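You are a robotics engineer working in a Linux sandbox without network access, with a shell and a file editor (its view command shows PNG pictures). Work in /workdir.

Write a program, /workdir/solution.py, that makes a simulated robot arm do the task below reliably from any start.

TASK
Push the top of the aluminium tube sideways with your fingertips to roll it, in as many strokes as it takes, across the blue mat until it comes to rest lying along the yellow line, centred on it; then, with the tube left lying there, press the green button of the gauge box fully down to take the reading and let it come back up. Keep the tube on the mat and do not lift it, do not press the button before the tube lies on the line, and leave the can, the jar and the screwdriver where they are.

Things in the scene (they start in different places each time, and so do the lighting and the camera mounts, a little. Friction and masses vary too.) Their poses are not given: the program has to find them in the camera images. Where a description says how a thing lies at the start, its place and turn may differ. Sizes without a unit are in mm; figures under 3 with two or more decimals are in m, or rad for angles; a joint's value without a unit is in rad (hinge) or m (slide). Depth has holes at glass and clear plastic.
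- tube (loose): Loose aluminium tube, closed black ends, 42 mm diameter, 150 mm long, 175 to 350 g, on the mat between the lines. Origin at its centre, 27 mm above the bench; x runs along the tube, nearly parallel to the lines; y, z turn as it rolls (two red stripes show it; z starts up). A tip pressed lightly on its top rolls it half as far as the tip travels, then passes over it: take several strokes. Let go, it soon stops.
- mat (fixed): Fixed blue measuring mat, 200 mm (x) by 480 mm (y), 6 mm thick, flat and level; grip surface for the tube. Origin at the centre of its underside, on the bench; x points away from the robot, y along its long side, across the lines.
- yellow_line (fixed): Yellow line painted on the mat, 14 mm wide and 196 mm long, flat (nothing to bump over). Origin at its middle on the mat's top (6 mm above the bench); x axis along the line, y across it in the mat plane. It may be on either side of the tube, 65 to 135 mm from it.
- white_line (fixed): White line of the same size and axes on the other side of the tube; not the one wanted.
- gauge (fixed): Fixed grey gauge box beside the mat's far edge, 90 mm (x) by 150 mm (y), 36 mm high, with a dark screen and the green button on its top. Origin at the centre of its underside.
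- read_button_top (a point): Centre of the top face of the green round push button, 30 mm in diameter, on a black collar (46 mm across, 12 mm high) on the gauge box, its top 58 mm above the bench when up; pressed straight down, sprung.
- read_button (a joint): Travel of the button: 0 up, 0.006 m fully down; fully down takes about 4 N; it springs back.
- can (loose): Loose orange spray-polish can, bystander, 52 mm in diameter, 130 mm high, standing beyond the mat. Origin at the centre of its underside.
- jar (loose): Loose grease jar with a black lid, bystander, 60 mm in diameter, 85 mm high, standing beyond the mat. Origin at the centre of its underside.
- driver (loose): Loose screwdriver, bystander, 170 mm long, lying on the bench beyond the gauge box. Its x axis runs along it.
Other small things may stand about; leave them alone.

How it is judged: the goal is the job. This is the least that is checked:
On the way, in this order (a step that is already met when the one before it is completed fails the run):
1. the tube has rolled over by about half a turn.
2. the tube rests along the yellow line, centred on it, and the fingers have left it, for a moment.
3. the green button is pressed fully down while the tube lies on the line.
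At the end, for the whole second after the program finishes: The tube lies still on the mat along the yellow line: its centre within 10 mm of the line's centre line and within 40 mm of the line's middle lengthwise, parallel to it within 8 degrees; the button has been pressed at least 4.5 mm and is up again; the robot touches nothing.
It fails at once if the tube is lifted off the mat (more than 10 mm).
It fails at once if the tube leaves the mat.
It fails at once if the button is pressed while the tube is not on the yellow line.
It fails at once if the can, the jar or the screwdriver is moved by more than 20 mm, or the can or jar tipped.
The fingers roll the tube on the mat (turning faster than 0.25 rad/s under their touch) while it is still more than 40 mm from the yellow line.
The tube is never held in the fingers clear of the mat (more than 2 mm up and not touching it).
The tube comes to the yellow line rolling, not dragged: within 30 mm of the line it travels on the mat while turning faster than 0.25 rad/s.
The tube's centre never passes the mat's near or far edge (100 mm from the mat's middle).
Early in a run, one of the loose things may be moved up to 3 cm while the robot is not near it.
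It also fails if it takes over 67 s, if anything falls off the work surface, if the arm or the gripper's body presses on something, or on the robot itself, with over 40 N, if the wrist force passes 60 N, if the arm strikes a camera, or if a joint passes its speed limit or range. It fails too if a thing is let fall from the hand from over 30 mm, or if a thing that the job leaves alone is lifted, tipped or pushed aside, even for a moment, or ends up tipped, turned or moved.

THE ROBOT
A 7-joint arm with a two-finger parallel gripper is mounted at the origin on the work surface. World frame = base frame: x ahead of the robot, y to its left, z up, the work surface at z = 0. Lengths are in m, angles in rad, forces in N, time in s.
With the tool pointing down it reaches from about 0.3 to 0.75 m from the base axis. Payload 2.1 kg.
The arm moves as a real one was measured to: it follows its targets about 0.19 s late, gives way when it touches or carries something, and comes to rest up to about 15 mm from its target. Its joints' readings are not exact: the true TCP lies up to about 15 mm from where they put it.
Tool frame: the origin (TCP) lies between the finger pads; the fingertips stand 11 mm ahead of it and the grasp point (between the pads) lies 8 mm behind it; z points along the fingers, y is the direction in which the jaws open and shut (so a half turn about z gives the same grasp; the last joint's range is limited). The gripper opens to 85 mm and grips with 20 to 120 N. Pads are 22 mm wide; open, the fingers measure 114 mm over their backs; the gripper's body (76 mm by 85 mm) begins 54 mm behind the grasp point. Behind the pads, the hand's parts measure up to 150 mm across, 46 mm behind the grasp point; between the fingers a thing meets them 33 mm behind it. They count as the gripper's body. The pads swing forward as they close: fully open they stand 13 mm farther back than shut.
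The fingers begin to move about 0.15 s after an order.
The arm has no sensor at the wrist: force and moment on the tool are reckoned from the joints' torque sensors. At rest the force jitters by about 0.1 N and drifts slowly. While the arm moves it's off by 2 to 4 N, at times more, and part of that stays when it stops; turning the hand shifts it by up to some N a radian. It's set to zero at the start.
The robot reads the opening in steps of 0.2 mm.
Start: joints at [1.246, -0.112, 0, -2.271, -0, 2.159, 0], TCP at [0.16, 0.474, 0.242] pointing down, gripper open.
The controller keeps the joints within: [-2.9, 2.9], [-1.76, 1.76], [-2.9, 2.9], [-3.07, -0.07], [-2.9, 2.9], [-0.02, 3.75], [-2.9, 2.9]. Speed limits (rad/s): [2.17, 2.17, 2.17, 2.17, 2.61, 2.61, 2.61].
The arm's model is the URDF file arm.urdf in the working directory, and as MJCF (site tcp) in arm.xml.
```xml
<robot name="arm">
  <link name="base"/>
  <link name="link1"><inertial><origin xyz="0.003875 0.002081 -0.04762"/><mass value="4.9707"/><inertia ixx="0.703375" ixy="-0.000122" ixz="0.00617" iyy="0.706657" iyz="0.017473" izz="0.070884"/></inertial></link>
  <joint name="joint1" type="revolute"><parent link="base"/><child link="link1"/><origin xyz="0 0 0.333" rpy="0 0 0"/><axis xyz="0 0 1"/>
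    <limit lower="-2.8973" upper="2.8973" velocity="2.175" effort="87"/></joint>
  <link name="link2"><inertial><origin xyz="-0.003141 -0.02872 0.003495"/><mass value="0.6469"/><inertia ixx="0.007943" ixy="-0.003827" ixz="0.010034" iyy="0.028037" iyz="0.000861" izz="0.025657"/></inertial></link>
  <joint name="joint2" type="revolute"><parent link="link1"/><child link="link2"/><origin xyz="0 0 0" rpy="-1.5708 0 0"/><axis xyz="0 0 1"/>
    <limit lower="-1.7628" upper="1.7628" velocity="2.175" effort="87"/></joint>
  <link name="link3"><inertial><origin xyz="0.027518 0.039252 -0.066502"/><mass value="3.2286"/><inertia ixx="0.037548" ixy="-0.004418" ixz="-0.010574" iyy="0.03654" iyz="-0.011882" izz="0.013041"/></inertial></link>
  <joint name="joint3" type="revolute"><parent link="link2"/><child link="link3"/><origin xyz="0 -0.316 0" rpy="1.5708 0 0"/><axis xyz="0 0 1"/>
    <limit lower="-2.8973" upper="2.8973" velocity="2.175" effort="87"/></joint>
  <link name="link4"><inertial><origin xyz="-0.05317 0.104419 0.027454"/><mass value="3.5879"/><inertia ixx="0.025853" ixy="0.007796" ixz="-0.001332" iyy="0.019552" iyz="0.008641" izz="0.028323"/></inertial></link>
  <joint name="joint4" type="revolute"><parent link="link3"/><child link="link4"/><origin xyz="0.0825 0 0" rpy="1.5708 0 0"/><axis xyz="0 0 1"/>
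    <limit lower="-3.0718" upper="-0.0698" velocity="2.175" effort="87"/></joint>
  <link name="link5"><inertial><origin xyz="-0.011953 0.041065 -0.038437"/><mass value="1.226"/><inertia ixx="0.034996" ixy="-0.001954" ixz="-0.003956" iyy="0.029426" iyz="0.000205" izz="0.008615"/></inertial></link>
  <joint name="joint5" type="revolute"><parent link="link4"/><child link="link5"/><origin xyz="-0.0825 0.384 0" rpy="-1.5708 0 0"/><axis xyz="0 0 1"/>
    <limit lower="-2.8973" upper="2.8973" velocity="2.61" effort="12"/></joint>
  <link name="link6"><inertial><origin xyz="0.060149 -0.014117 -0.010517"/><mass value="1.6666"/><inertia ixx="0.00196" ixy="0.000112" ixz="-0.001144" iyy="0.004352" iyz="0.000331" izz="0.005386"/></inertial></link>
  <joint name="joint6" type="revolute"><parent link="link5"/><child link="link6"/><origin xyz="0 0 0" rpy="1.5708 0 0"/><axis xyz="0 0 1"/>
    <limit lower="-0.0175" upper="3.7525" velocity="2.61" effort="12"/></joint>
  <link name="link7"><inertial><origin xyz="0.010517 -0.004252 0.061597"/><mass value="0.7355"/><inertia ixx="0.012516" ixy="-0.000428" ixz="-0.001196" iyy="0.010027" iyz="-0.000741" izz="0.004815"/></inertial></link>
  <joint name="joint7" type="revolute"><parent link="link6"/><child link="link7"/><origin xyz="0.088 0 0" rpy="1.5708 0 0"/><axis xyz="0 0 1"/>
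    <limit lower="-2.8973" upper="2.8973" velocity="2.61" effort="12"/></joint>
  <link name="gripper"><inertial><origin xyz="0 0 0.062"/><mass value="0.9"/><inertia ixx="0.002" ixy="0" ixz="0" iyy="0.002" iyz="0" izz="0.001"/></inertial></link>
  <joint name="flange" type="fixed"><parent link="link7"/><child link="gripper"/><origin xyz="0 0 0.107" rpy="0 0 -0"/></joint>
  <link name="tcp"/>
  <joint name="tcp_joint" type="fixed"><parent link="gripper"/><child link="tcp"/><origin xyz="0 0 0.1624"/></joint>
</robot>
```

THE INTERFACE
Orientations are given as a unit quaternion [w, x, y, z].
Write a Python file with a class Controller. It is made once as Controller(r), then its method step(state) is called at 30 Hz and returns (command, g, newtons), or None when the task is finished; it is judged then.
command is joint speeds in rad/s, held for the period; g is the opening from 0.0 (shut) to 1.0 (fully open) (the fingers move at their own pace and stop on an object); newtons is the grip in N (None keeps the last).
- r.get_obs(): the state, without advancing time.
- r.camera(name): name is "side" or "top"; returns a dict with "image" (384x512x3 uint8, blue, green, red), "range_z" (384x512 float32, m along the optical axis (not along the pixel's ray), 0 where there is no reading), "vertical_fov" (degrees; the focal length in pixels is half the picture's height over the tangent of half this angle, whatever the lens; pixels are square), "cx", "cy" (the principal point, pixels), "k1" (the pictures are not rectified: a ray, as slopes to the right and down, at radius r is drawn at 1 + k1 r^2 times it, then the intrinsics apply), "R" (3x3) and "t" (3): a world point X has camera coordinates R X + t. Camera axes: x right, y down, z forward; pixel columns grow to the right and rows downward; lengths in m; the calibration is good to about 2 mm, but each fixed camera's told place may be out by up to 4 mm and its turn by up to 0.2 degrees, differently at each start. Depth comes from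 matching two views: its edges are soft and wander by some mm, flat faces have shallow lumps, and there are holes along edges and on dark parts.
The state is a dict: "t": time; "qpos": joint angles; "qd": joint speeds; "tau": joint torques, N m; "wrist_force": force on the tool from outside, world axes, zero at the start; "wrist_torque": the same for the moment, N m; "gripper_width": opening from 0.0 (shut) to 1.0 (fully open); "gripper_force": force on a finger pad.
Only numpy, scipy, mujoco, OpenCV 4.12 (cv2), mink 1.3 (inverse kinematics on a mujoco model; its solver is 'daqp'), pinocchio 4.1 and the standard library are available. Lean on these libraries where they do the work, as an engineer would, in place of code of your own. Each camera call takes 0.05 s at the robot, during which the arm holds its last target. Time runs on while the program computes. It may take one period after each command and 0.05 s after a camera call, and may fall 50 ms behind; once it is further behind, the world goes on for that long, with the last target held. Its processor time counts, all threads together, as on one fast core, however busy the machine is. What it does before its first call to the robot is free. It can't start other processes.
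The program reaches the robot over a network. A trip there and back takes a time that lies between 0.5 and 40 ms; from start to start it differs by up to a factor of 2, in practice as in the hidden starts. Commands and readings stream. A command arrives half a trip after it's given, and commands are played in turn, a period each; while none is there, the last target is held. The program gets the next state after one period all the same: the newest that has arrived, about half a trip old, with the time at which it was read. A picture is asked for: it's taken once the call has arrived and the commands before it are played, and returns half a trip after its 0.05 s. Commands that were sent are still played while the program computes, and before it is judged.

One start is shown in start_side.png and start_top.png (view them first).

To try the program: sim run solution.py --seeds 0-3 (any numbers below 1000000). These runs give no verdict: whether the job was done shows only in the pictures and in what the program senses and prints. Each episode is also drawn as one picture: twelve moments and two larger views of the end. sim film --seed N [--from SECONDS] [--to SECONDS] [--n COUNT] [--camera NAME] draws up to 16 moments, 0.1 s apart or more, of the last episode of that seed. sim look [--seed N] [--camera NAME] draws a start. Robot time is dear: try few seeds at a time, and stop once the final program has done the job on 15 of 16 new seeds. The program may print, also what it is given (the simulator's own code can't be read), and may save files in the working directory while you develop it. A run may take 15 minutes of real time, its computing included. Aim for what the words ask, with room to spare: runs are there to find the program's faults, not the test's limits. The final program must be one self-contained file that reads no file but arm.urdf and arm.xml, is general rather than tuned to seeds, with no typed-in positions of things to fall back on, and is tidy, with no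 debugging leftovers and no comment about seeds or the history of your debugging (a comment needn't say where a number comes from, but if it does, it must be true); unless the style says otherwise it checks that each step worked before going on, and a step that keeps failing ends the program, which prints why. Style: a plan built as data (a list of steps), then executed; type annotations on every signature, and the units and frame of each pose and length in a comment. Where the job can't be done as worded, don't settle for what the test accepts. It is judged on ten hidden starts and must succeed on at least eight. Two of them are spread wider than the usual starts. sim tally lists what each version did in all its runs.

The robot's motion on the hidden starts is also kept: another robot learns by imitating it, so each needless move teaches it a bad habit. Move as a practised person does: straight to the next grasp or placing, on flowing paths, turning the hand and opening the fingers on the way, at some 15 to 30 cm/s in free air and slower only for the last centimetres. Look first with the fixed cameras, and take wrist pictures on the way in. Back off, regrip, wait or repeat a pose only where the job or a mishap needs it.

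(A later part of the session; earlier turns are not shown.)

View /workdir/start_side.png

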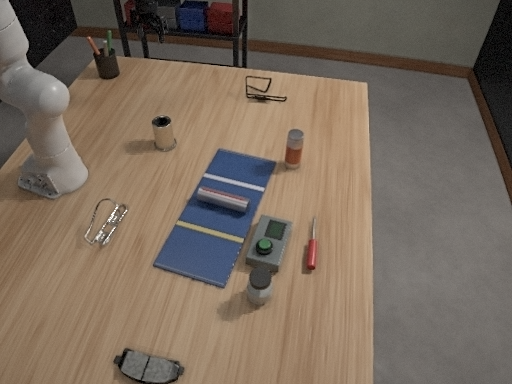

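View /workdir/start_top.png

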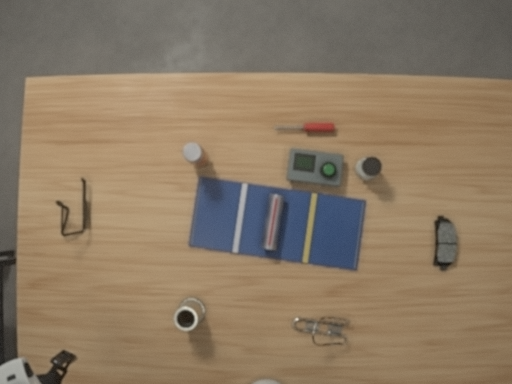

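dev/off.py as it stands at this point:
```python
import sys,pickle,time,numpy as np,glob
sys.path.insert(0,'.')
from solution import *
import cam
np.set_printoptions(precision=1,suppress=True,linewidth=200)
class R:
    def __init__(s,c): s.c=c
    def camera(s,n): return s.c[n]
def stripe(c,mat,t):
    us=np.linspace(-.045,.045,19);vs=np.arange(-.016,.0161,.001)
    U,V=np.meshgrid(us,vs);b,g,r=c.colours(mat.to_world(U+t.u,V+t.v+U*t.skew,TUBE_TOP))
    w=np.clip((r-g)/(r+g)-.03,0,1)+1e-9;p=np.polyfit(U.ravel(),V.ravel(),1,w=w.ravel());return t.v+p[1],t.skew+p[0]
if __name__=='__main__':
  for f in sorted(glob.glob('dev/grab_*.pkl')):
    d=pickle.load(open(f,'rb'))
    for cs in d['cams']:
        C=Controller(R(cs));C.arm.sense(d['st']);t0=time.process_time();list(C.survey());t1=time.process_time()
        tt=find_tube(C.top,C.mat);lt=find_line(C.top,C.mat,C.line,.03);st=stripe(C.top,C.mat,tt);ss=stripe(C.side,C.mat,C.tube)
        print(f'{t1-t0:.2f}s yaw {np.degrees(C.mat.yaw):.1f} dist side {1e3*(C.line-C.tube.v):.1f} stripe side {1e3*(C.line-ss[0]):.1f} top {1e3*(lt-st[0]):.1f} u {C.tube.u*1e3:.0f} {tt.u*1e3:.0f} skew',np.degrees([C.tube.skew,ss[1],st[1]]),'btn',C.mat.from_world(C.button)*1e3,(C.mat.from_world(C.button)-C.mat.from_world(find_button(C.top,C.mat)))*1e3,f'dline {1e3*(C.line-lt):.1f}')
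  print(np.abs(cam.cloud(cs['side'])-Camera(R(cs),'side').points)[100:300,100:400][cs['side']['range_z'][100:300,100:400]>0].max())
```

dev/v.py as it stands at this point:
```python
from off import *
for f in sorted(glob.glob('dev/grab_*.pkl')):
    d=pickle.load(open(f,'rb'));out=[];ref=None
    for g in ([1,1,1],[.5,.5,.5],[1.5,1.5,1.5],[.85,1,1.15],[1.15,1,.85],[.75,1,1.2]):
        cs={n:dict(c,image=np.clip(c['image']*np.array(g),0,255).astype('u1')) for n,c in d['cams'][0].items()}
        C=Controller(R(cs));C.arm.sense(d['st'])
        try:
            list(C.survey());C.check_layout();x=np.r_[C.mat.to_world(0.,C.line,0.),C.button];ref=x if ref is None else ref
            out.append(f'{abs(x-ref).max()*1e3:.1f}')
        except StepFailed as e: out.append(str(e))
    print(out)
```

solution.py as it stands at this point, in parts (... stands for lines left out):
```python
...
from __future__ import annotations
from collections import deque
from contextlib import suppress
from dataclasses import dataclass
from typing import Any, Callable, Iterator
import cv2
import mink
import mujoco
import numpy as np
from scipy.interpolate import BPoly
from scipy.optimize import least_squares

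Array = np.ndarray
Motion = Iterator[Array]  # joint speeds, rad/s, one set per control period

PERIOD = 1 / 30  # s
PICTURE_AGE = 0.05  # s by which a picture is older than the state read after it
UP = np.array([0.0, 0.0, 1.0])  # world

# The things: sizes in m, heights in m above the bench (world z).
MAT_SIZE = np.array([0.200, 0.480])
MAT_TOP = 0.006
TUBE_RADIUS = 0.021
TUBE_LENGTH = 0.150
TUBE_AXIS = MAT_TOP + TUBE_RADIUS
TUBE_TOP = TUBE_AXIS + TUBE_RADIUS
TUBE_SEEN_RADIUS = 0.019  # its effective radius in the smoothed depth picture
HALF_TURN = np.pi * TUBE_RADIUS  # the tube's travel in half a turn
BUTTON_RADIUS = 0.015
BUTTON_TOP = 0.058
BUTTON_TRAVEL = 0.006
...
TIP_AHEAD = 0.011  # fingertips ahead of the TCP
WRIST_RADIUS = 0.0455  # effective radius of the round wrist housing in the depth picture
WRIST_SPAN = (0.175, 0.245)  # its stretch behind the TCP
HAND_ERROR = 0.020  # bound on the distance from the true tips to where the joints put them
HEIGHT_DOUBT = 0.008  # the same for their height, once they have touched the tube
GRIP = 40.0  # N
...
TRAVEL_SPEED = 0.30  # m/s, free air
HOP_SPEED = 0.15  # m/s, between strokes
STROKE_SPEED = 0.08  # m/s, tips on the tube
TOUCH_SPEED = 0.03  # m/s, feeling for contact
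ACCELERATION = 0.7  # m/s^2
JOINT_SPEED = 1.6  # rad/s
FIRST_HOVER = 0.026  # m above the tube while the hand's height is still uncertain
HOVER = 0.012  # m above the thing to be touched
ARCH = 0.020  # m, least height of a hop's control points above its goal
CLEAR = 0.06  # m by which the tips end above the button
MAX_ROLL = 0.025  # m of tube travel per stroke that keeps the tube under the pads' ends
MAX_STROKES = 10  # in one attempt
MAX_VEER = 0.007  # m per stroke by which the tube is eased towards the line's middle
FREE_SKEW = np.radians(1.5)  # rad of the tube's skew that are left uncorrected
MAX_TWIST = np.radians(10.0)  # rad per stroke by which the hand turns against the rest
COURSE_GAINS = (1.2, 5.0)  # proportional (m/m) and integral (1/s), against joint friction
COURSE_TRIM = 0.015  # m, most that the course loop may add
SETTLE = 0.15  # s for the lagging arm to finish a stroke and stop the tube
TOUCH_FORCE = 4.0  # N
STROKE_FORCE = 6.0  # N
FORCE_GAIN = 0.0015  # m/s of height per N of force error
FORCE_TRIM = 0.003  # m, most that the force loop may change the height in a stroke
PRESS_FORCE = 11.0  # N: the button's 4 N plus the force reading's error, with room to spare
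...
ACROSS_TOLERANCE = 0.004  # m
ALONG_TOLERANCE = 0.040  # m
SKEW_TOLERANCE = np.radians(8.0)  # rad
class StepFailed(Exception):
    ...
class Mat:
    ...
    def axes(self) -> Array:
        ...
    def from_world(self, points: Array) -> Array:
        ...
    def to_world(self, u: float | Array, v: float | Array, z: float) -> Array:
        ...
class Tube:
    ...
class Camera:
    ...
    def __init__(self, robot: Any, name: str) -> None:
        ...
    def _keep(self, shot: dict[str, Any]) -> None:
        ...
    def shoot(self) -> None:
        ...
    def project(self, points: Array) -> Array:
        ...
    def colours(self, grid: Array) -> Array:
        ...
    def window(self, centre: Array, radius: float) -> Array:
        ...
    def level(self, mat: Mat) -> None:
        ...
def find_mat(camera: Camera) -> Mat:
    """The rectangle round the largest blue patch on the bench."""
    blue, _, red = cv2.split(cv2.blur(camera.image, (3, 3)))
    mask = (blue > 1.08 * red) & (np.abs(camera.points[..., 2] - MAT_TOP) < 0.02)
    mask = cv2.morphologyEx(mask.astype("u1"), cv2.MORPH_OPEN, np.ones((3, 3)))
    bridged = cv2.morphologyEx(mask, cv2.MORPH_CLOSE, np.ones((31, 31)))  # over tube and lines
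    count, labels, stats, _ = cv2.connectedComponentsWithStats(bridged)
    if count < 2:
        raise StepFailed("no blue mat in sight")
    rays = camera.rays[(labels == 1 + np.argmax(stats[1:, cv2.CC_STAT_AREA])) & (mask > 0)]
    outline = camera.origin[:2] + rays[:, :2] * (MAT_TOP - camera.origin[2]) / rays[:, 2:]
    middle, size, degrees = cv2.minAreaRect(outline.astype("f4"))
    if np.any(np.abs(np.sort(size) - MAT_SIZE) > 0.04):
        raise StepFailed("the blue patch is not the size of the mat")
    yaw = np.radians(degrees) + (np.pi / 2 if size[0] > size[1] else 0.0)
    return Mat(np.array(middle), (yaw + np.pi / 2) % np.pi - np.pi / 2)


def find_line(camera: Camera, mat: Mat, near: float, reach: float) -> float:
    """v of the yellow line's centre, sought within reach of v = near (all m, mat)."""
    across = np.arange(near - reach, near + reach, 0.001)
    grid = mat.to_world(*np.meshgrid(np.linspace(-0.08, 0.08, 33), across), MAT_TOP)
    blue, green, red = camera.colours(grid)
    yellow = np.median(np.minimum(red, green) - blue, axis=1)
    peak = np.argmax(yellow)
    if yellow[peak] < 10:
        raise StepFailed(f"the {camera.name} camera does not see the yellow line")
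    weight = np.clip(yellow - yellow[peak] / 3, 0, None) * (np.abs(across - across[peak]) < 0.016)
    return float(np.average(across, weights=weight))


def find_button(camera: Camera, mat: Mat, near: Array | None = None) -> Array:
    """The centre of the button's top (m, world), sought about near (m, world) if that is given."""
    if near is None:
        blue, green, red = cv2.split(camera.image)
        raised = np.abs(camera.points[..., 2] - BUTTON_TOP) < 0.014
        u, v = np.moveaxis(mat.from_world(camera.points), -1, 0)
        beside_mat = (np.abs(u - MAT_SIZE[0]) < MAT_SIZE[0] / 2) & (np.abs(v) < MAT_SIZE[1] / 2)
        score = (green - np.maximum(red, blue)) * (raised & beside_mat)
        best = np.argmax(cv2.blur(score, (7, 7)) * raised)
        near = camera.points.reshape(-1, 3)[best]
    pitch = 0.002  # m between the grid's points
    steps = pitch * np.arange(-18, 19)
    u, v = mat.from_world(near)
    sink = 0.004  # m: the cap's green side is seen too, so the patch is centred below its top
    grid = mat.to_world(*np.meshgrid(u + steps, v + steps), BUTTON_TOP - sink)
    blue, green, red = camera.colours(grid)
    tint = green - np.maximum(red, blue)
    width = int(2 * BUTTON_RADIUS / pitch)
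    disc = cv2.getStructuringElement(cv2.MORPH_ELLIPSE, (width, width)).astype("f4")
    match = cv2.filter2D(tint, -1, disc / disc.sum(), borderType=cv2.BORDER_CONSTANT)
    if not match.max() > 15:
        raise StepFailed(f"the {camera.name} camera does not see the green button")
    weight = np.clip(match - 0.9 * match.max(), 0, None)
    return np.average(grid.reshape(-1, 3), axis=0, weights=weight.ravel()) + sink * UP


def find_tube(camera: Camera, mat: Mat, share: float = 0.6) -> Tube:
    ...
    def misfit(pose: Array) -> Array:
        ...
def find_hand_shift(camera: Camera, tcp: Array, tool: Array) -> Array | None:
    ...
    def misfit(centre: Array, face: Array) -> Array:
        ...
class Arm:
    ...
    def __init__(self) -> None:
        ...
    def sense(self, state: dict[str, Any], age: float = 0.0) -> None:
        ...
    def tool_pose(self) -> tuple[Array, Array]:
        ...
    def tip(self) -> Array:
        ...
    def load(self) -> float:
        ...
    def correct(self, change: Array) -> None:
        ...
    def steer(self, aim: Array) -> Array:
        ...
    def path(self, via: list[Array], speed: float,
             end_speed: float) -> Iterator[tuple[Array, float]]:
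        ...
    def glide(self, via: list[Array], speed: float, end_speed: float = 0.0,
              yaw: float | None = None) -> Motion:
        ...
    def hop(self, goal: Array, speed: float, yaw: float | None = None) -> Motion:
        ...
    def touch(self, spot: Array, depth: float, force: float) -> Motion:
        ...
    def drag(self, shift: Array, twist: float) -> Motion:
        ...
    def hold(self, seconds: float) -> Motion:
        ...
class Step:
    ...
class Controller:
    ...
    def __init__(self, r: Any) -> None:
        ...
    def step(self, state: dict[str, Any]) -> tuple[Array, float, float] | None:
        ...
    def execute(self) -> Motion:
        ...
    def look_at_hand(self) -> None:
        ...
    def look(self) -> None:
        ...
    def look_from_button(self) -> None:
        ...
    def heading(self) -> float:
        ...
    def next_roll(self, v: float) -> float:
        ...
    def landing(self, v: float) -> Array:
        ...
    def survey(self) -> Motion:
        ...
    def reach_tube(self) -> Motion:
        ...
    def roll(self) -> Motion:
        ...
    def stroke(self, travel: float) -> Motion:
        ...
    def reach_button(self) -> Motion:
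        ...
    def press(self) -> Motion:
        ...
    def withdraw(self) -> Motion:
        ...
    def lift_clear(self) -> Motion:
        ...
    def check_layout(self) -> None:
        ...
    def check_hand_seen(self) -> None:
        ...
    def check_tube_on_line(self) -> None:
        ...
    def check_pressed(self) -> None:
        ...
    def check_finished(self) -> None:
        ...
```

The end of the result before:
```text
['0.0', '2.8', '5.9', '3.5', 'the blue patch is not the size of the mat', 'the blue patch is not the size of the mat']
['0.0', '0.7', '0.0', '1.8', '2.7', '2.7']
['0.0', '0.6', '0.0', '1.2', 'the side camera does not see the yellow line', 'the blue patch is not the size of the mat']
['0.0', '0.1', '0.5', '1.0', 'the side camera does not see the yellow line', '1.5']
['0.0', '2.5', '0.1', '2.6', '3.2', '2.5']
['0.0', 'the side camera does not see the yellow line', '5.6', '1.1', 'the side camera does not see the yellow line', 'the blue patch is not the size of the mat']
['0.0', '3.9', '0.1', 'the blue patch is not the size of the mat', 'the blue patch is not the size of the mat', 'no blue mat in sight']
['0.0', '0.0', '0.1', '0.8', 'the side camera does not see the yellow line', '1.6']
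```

```bash
cd /workdir; python3 - <<'E'
s=open('solution.py').read()
def rep(a,b):
    global s
    assert s.count(a)==1,(a,s.count(a)); s=s.replace(a,b)
rep("""    mask = (blue > 1.08 * red) & (np.abs(camera.points[..., 2] - MAT_TOP) < 0.02)
    mask = cv2.morphologyEx(mask.astype("u1"), cv2.MORPH_OPEN, np.ones((3, 3)))
""","""    blueness = np.log((blue + 1) / (red + 1))
    heights = camera.points[..., 2]
    raised = cv2.dilate((heights > TUBE_AXIS).astype("u1"), np.ones((7, 7)))
    flat = (np.abs(heights - MAT_TOP) < 0.02) & (raised == 0)
    bench, bluest = np.percentile(blueness[flat], [50, 98])
    mask = flat & (blueness > (bench + bluest) / 2)
    mask = cv2.morphologyEx(mask.astype("u1"), cv2.MORPH_OPEN, np.ones((5, 5)))
""")
rep("np.ones((31, 31)))","np.ones((41, 41)))")
rep("""    peak = np.argmax(yellow)
    if yellow[peak] < 10:
""","""    yellow -= np.percentile(yellow, 30)  # the contrast with the bare mat
    peak = np.argmax(yellow)
    if yellow[peak] < MIN_CONTRAST:
""")
rep("yellow[peak] / 3, 0","yellow[peak] / 2, 0")
rep("""    tint = green - np.maximum(red, blue)
""","""    tint = green - np.maximum(red, blue)
    tint -= np.median(tint)  # the contrast with the grey box
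""")
rep("if not match.max() > 15:","if not match.max() > MIN_CONTRAST:")
rep("UP = np.array","MIN_CONTRAST = 10.0  # colour levels (of 255) by which a marking must stand out\nUP = np.array")
open('solution.py','w').write(s)
E
python3 dev/v.py; python3 dev/off.py
```

```text
['0.0', '0.1', '5.8', '3.5', '4.0', '4.6']
['0.0', '0.0', '0.0', '1.8', '2.7', '2.6']
['0.0', '0.0', '0.4', '1.1', '2.5', '1.9']
['0.0', '0.1', '0.2', '0.5', '1.7', '0.9']
['0.0', '0.1', '0.1', '3.3', '3.1', '4.3']
['0.0', '0.2', '1.7', '7.1', '8.3', '11.9']
['0.0', '0.1', '0.0', '2.0', '3.3', '3.1']
['0.0', '0.1', '0.2', '0.8', '2.3', '1.4']
0.22s yaw -11.2 dist side -90.4 stripe side -89.1 top -87.8 u -14 -12 skew [4.  5.  2.9] btn [153.8 -74.1] [-2.7 -3.6] dline -2.8
0.22s yaw -11.2 dist side -89.4 stripe side -89.2 top -87.8 u -13 -11 skew [3.8 4.9 3. ] btn [153.9 -73.7] [-2.8 -3.3] dline -2.4
0.22s yaw 1.7 dist side -121.6 stripe side -122.0 top -120.8 u 3 3 skew [-1.7 -1.4 -1.2] btn [157.6   2.7] [1.4 0.3] dline 0.7
0.21s yaw 1.7 dist side -120.9 stripe side -122.1 top -120.8 u 3 2 skew [-1.  -1.4 -1.2] btn [157.5   2.9] [1.3 0.5] dline 1.0
0.21s yaw 10.4 dist side -111.0 stripe side -112.5 top -111.9 u 9 7 skew [-3.2 -2.1 -2. ] btn [ 162.2 -101.6] [  2.1 -12.2] dline -11.0
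0.21s yaw 10.3 dist side -112.1 stripe side -112.4 top -111.9 u 11 7 skew [-4.2 -2.1 -1.9] btn [ 162.4 -101.4] [  2.  -12.3] dline -11.2
0.22s yaw -9.8 dist side -112.1 stripe side -113.5 top -112.5 u 8 6 skew [3.7 3.1 3.4] btn [165.6 -92.1] [1.4 0.9] dline 0.0
0.21s yaw -9.8 dist side -113.0 stripe side -113.4 top -112.5 u 8 7 skew [4.  3.1 3.4] btn [165.9 -92. ] [1.5 0.9] dline 0.0
0.21s yaw -9.3 dist side -90.5 stripe side -90.5 top -89.3 u 5 3 skew [2.7 3.6 2.5] btn [158.1 -51.6] [-2.5  2.6] dline 2.8
0.21s yaw -9.3 dist side -90.6 stripe side -90.3 top -89.3 u 3 4 skew [1.6 3.6 2.4] btn [158.2 -51.6] [-2.3  2.4] dline 2.5
0.21s yaw -5.1 dist side 84.2 stripe side 82.5 top 85.5 u 13 11 skew [-1.3 -0.1 -0.7] btn [161.3  -5.3] [ 1.1 -2.8] dline -3.8
0.21s yaw -5.2 dist side 84.0 stripe side 82.2 top 85.3 u 14 11 skew [ 0.1  0.2 -0.8] btn [161.3  -4.5] [ 1.1 -2.3] dline -3.5
0.22s yaw -2.7 dist side 95.6 stripe side 95.7 top 94.4 u 15 10 skew [-2.5 -3.8 -2.7] btn [160.3  29.5] [3.9 1.5] dline 2.3
0.22s yaw -2.7 dist side 95.1 stripe side 95.7 top 94.3 u 17 9 skew [-1.9 -3.8 -2.8] btn [160.6  29.2] [4.  1.2] dline 1.9
0.22s yaw -6.3 dist side -102.1 stripe side -102.1 top -100.9 u -5 -3 skew [3.6 3.8 4. ] btn [157.9  -8.4] [-1.1  3.7] dline 3.3
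0.21s yaw -6.3 dist side -101.9 stripe side -102.0 top -101.0 u -7 -3 skew [2.9 3.8 4. ] btn [157.9  -8.8] [-1.1  3.6] dline 3.2
2.8924290629284144e-07
```

```bash
cd /workdir; sed -i 's/tint = green - np.maximum(red, blue)/tint = green - (red + blue) \/ 2/; s/score = (green - np.maximum(red, blue))/score = (green - (red + blue) \/ 2)/' solution.py; sed -i "s/out.append(f'{abs(x-ref).max()\*1e3:.1f}')/out.append(str((x-ref)[[0,1,3,4]]*1e3))/" dev/v.py; python3 dev/v.py; python3 dev/off.py | awk 'NR%2' | grep -o 'btn.*'
```

```text
['[0. 0. 0. 0.]', '[-0. -0. -0.  0.]', '[-1.2 -5.8 -0.   0. ]', '[0.1 0.3 0.  0. ]', '[-0.1 -0.5 -0.   0. ]', '[ 0.1  0.5 -0.3  0.6]']
['[0. 0. 0. 0.]', '[ 0.   0.  -0.1  0. ]', '[ 0.  0. -0.  0.]', '[-0.   0.1 -0.   0. ]', '[ 0.  -0.2  0.  -0. ]', '[0.  0.1 0.  0.3]']
['[0. 0. 0. 0.]', '[-0.  0. -0. -0.]', '[-0.4 -0.1 -0.  -0. ]', '[0.1 0.2 0.  0.1]', '[-0.3 -0.3 -0.  -0.1]', '[ 0.1  0.3 -0.1  0.3]']
['[0. 0. 0. 0.]', '[-0.  -0.   0.1  0.1]', '[-0.2  0.1  0.   0. ]', '[ 0.   0.  -0.   0.1]', '[ 0.   0.   0.  -0.1]', '[ 0.   0.  -0.1  0.2]']
['[0. 0. 0. 0.]', '[ 0.1 -0.   0.   0. ]', '[ 0.1 -0.   0.   0. ]', '[ 0.   0.2 -0.  -0. ]', '[-0.1 -0.3  0.   0. ]', '[0.  0.2 0.  0.5]']
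['[0. 0. 0. 0.]', '[-0.2 -0.  -0.  -0.2]', '[-0.2 -1.7  1.8  0.4]', '[ 0.   0.2  0.1 -0. ]', '[-0.1 -0.7 -0.1 -0. ]', '[ 0.1  0.3 -0.3  0.6]']
['[0. 0. 0. 0.]', '[0.  0.  0.1 0.1]', '[ 0. -0.  0.  0.]', '[-0.1  0.1 -0.   0. ]', '[-0.1 -0.3  0.  -0. ]', '[ 0.   0.1 -0.   0.4]']
['[0. 0. 0. 0.]', '[ 0.  0.  0. -0.]', '[-0.2 -0.   0.  -0. ]', '[ 0.   0.1 -0.   0.1]', '[-0.  -0.2  0.  -0. ]', '[ 0.   0.1 -0.1  0.4]']
btn [153.7 -74.1] [-3.  -3.6] dline -2.8
btn [157.5   2.8] [1.1 0.4] dline 0.7
btn [ 162.2 -101.2] [  2.1 -11.8] dline -11.0
btn [165.7 -92. ] [1.6 1. ] dline 0.0
btn [158.2 -51.3] [-2.4  2.9] dline 2.8
btn [161.1  -5.4] [ 0.9 -3. ] dline -3.8
btn [160.3  29.6] [3.9 1.7] dline 2.3
btn [157.6  -8.1] [-1.5  4. ] dline 3.3
```

```bash
cd /workdir; md5sum solution.py; sim run solution.py --seeds 100-107
```

```text
1747c4e0d64871c46d6a34bf0493c4da  solution.py
seed 100: ran (16.67 s)
  peaks (forces smoothed over 0.04 s; joint_speed as a share of its limit): {'wrist_N': 13.34, 'joint_speed': 0.42}
  printed:
    Done: reading taken with the tube 0.2 mm from the centre of the yellow line.
seed 101: ran (18.32 s)
  peaks (forces smoothed over 0.04 s; joint_speed as a share of its limit): {'wrist_N': 12.11, 'joint_speed': 0.37}
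  printed:
    Done: reading taken with the tube 1.2 mm from the centre of the yellow line.
seed 102: ran (18.42 s)
  peaks (forces smoothed over 0.04 s; joint_speed as a share of its limit): {'wrist_N': 11.91, 'joint_speed': 0.42}
  printed:
    Done: reading taken with the tube 0.8 mm from the centre of the yellow line.
seed 103: ran (16.63 s)
  peaks (forces smoothed over 0.04 s; joint_speed as a share of its limit): {'wrist_N': 13.08, 'joint_speed': 0.43}
  printed:
    Done: reading taken with the tube 3.0 mm from the centre of the yellow line.
seed 104: ran (18.35 s)
  peaks (forces smoothed over 0.04 s; joint_speed as a share of its limit): {'wrist_N': 11.55, 'joint_speed': 0.34}
  printed:
    Done: reading taken with the tube 0.5 mm from the centre of the yellow line.
seed 105: ran (16.47 s)
  peaks (forces smoothed over 0.04 s; joint_speed as a share of its limit): {'wrist_N': 12.57, 'joint_speed': 0.45}
  printed:
    Done: reading taken with the tube 1.3 mm from the centre of the yellow line.
seed 106: ran (16.37 s)
  peaks (forces smoothed over 0.04 s; joint_speed as a share of its limit): {'wrist_N': 12.52, 'joint_speed': 0.42}
  printed:
    Done: reading taken with the tube 1.5 mm from the centre of the yellow line.
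seed 107: ran (15.97 s)
  peaks (forces smoothed over 0.04 s; joint_speed as a share of its limit): {'wrist_N': 12.02, 'joint_speed': 0.51}
  printed:
    Done: reading taken with the tube 1.6 mm from the centre of the yellow line.
seed 100 drawn, picture: /workdir/pics/film_36_100.png
seed 101 drawn, picture: /workdir/pics/film_36_101.png
seed 102 drawn, picture: /workdir/pics/film_36_102.png
seed 103 drawn, picture: /workdir/pics/film_36_103.png
seed 104 drawn, picture: /workdir/pics/film_36_104.png
seed 105 drawn, picture: /workdir/pics/film_36_105.png
seed 106 drawn, picture: /workdir/pics/film_36_106.png
seed 107 drawn, picture: /workdir/pics/film_36_107.png
8 run
```

```bash
cd /workdir; sim run solution.py --seeds 108-115 | grep -v drawn; python3 - <<'E'
import cv2,glob,numpy as np
ims=[cv2.imread(glob.glob(f'pics/film_*_{s}.png')[0])[675:,600:] for s in range(100,116)]
ims=[cv2.resize(i[110:400,170:470],None,fx=1.65,fy=1.65,interpolation=cv2.INTER_CUBIC) for i in ims]
cv2.imwrite('pics/a.png',np.vstack([np.hstack(ims[i:i+4]) for i in range(0,16,4)]))
E
sim film --seed 104 --from 12.5 --to 18.3 --n 16 --camera side
```

View /workdir/pics/a.png

```text
seed 108: ran (17.88 s)
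  peaks (forces smoothed over 0.04 s; joint_speed as a share of its limit): {'wrist_N': 12.49, 'joint_speed': 0.46}
  printed:
    Done: reading taken with the tube 1.1 mm from the centre of the yellow line.
seed 109: ran (16.19 s)
  peaks (forces smoothed over 0.04 s; joint_speed as a share of its limit): {'wrist_N': 12.53, 'joint_speed': 0.4}
  printed:
    Done: reading taken with the tube 0.3 mm from the centre of the yellow line.
seed 110: ran (18.72 s)
  peaks (forces smoothed over 0.04 s; joint_speed as a share of its limit): {'wrist_N': 13.56, 'joint_speed': 0.43}
  printed:
    Done: reading taken with the tube 0.1 mm from the centre of the yellow line.
seed 111: ran (16.37 s)
  peaks (forces smoothed over 0.04 s; joint_speed as a share of its limit): {'wrist_N': 14.62, 'joint_speed': 0.44}
  printed:
    Done: reading taken with the tube 0.5 mm from the centre of the yellow line.
seed 112: ran (16.27 s)
  peaks (forces smoothed over 0.04 s; joint_speed as a share of its limit): {'wrist_N': 14.3, 'joint_speed': 0.38}
  printed:
    Done: reading taken with the tube 0.7 mm from the centre of the yellow line.
seed 113: ran (16.2 s)
  peaks (forces smoothed over 0.04 s; joint_speed as a share of its limit): {'wrist_N': 14.12, 'joint_speed': 0.41}
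  printed:
    Done: reading taken with the tube 0.6 mm from the centre of the yellow line.
seed 114: ran (19.15 s)
  peaks (forces smoothed over 0.04 s; joint_speed as a share of its limit): {'wrist_N': 13.14, 'joint_speed': 0.5}
  printed:
    Done: reading taken with the tube 1.0 mm from the centre of the yellow line.
seed 115: ran (16.11 s)
  peaks (forces smoothed over 0.04 s; joint_speed as a share of its limit): {'wrist_N': 11.41, 'joint_speed': 0.36}
  printed:
    Done: reading taken with the tube 0.6 mm from the centre of the yellow line.
8 run
picture: /workdir/pics/part_0_104.png
```

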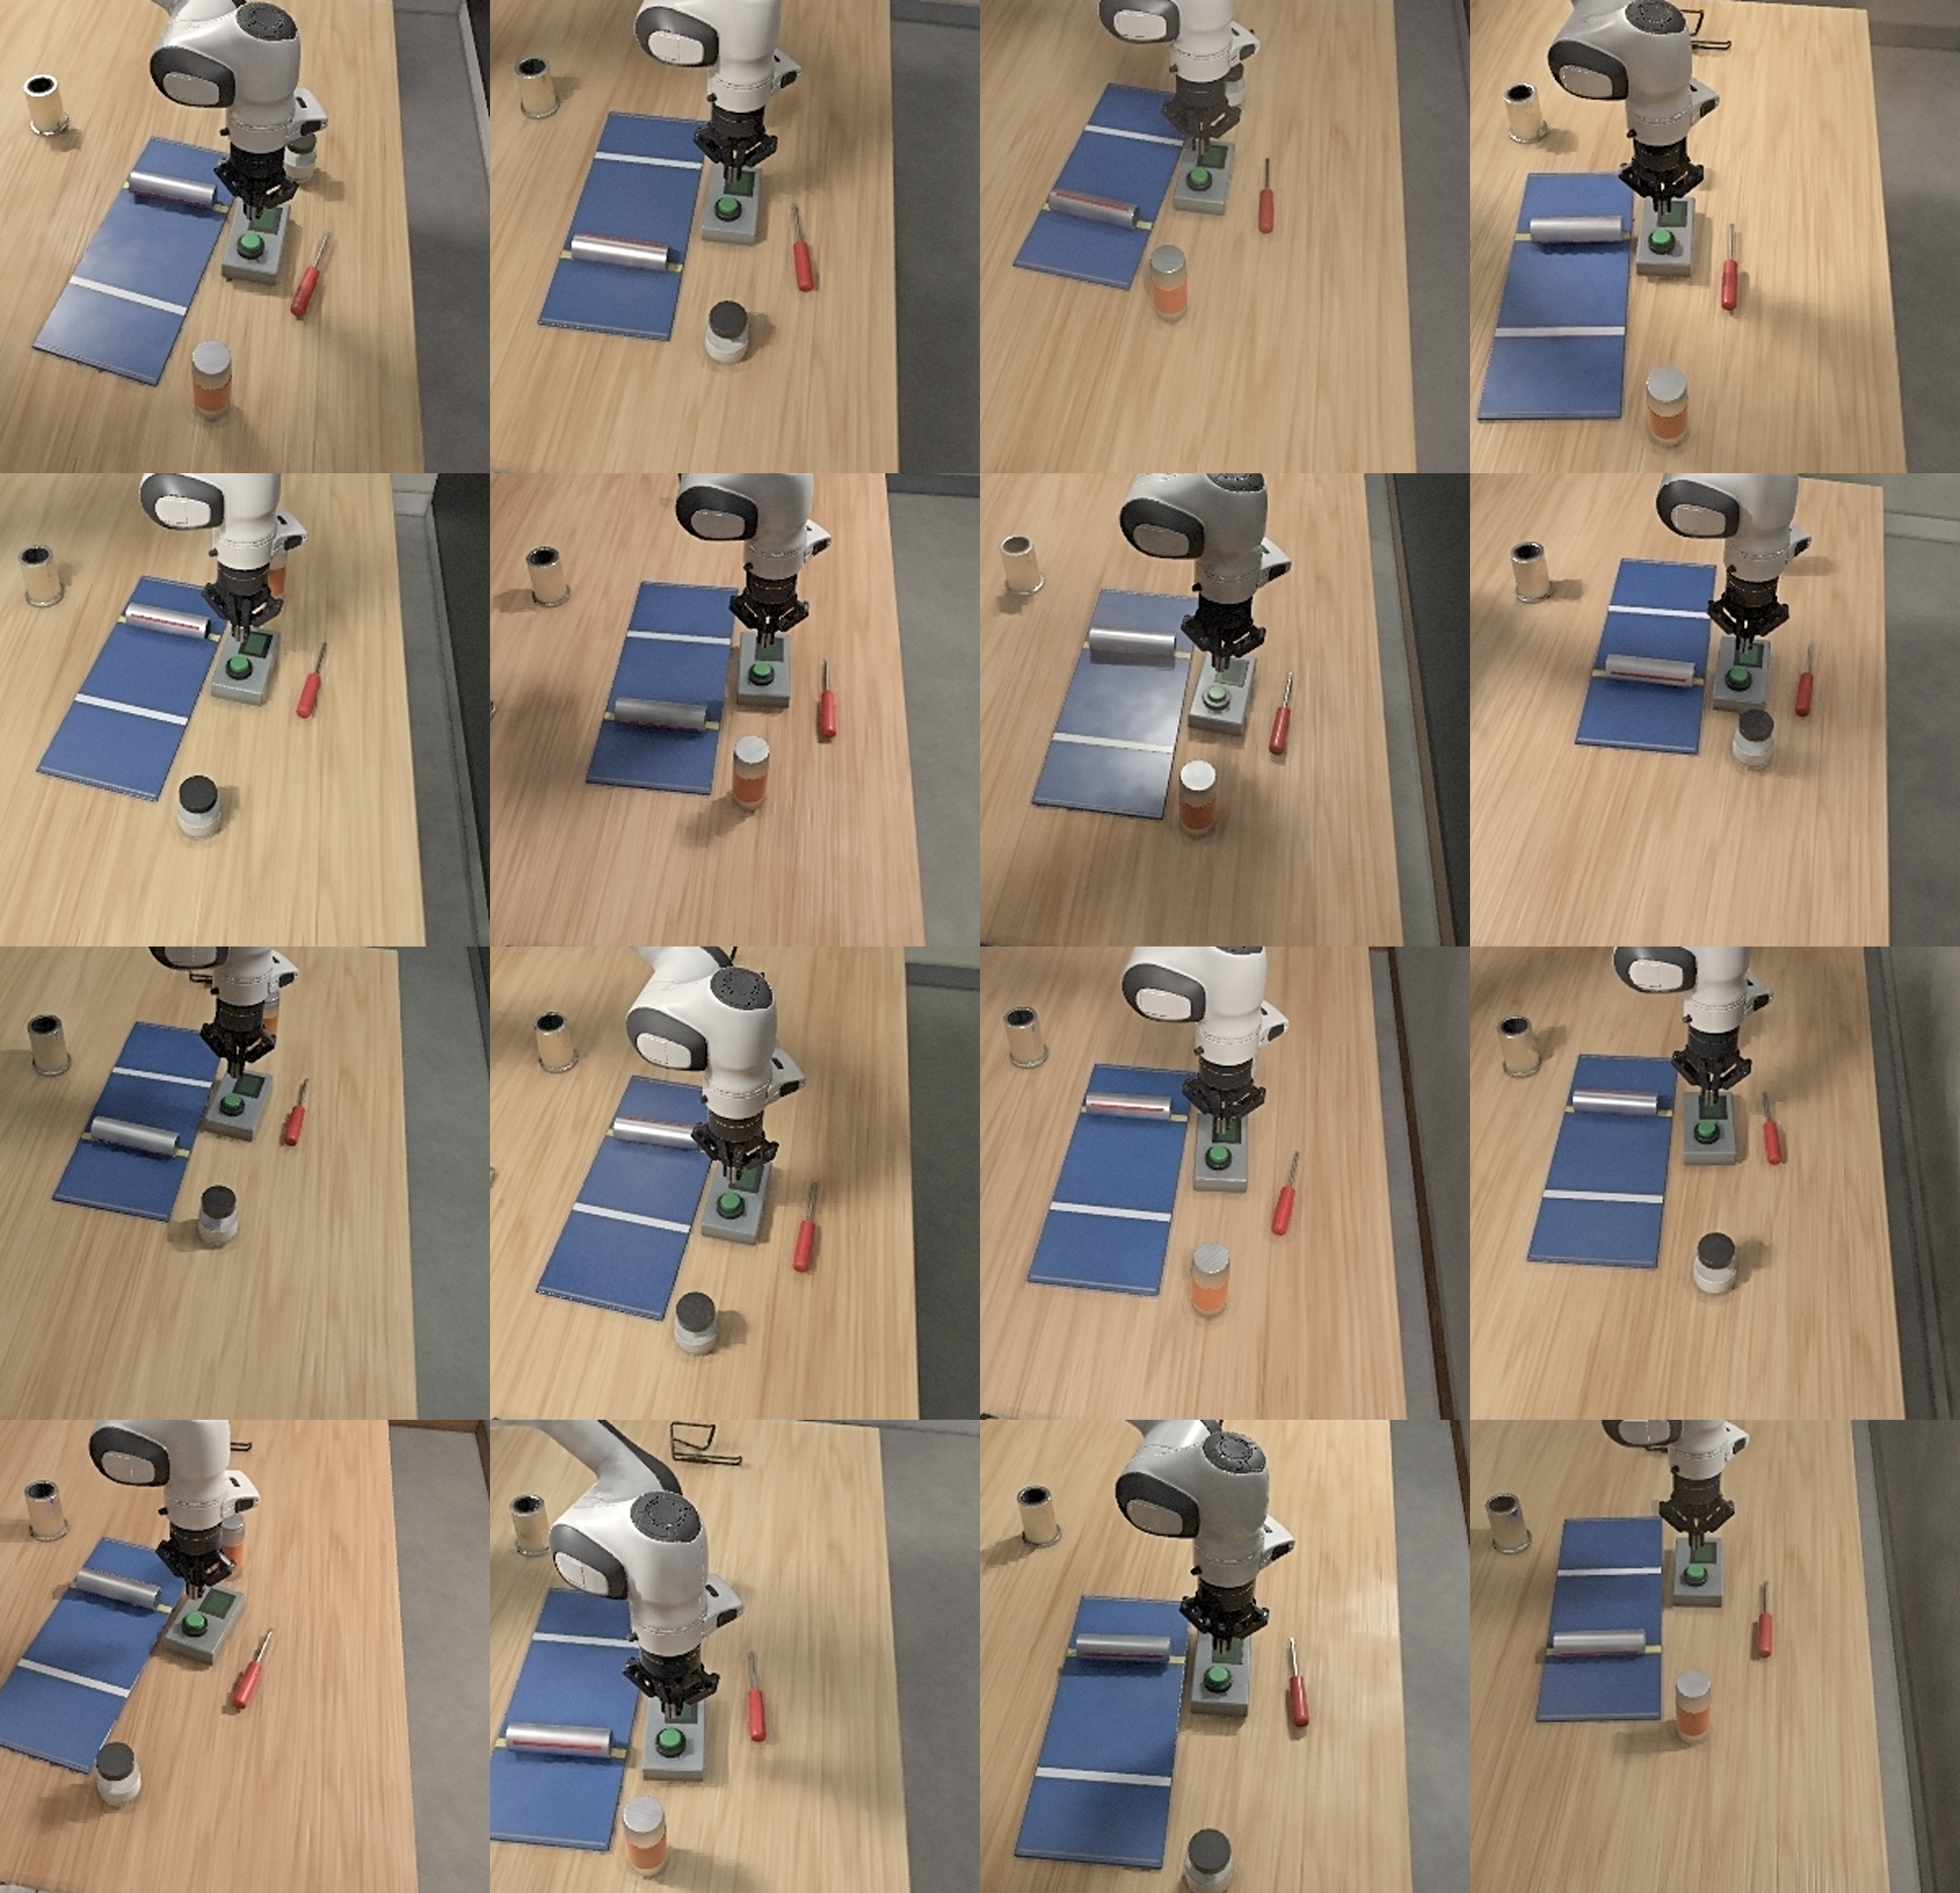

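View /workdir/pics/part_0_104.png

```bash
cd /workdir; sim tally | tail -25; md5sum solution.py; grep -n -i -e seed -e debug -e pickle -e 'print(' solution.py; rm -rf __pycache__
```

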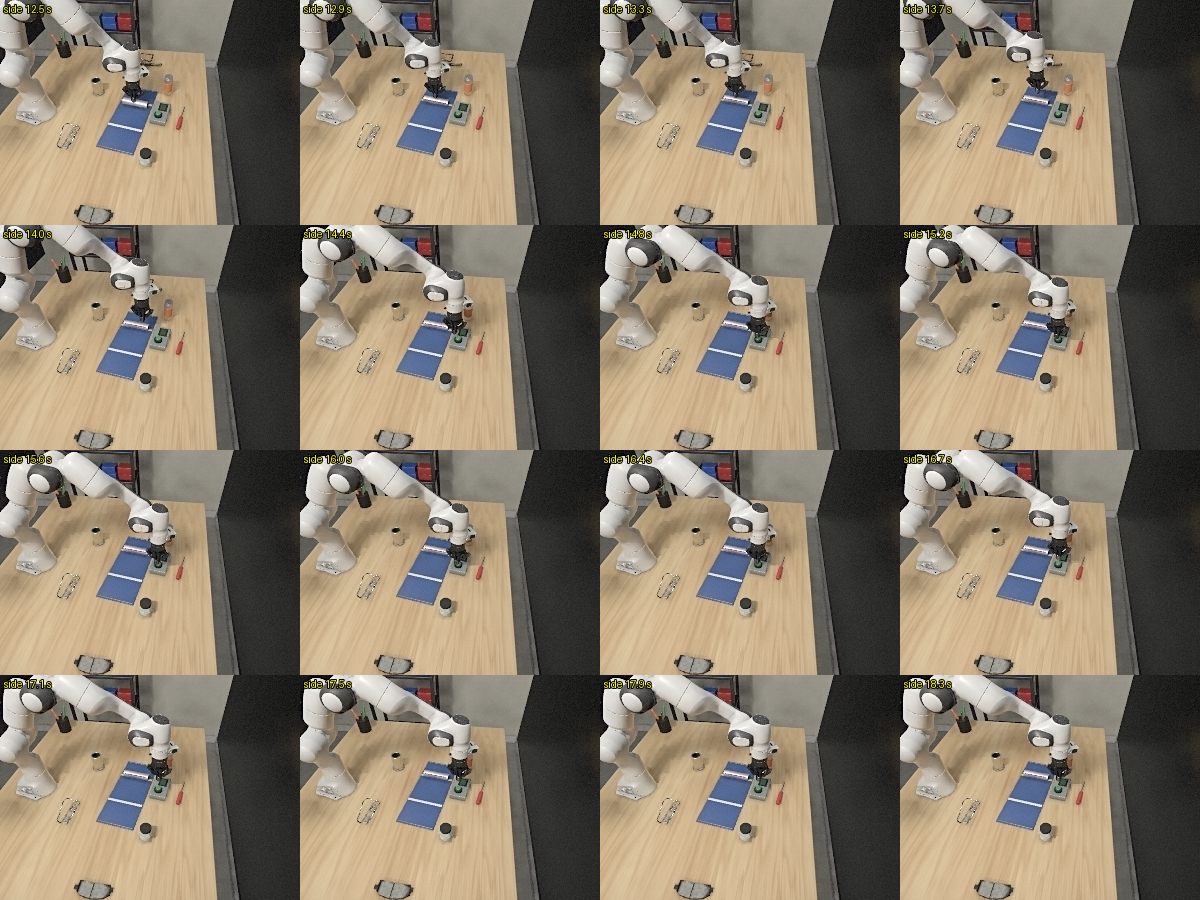

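```text
version 1, dev/grab.py: 8 runs, on seeds 0-7; peak wrist force 0 N, highest fall 0 mm, largest shift of a thing to be left alone 0 mm
version 2, dev/probe.py: 2 runs, on seeds 1-2; peak wrist force 8 N, highest fall 0 mm, largest shift of a thing to be left alone 0 mm
version 3, dev/dbg.py: 2 runs, on seeds 0-1; peak wrist force 14 N, highest fall 0 mm, largest shift of a thing to be left alone 0 mm
version 4, dev/dbg.py: 4 runs, on seeds 0,4-6; peak wrist force 11 N, highest fall 0 mm, largest shift of a thing to be left alone 0 mm
version 5, dev/dbg.py: 8 runs, on seeds 10-17; peak wrist force 15 N, highest fall 0 mm, largest shift of a thing to be left alone 0 mm
version 6, dev/dbg.py: 1 runs, on seeds 13; peak wrist force 10 N, highest fall 0 mm, largest shift of a thing to be left alone 0 mm
version 7, dev/dbg.py: 1 runs, on seeds 15; peak wrist force 17 N, highest fall 0 mm, largest shift of a thing to be left alone 0 mm
version 8, dev/dbg.py: 1 runs, on seeds 13; peak wrist force 12 N, highest fall 0 mm, largest shift of a thing to be left alone 0 mm
version 9, dev/dbg.py: 1 runs, on seeds 4; peak wrist force 13 N, highest fall 0 mm, largest shift of a thing to be left alone 0 mm
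version 10, solution.py as it stands: 16 runs, on seeds 100-115; peak wrist force 15 N, highest fall 0 mm, largest shift of a thing to be left alone 0 mm
1747c4e0d64871c46d6a34bf0493c4da  solution.py
493:                    print(f"Gave up: could not {step.name}: {why}.")
496:                print(f"Trying again to {step.name}: {why}.")
498:        print(f"Done: reading taken with the tube {1000 * abs(self.tube.v - self.line):.1f} mm"
```

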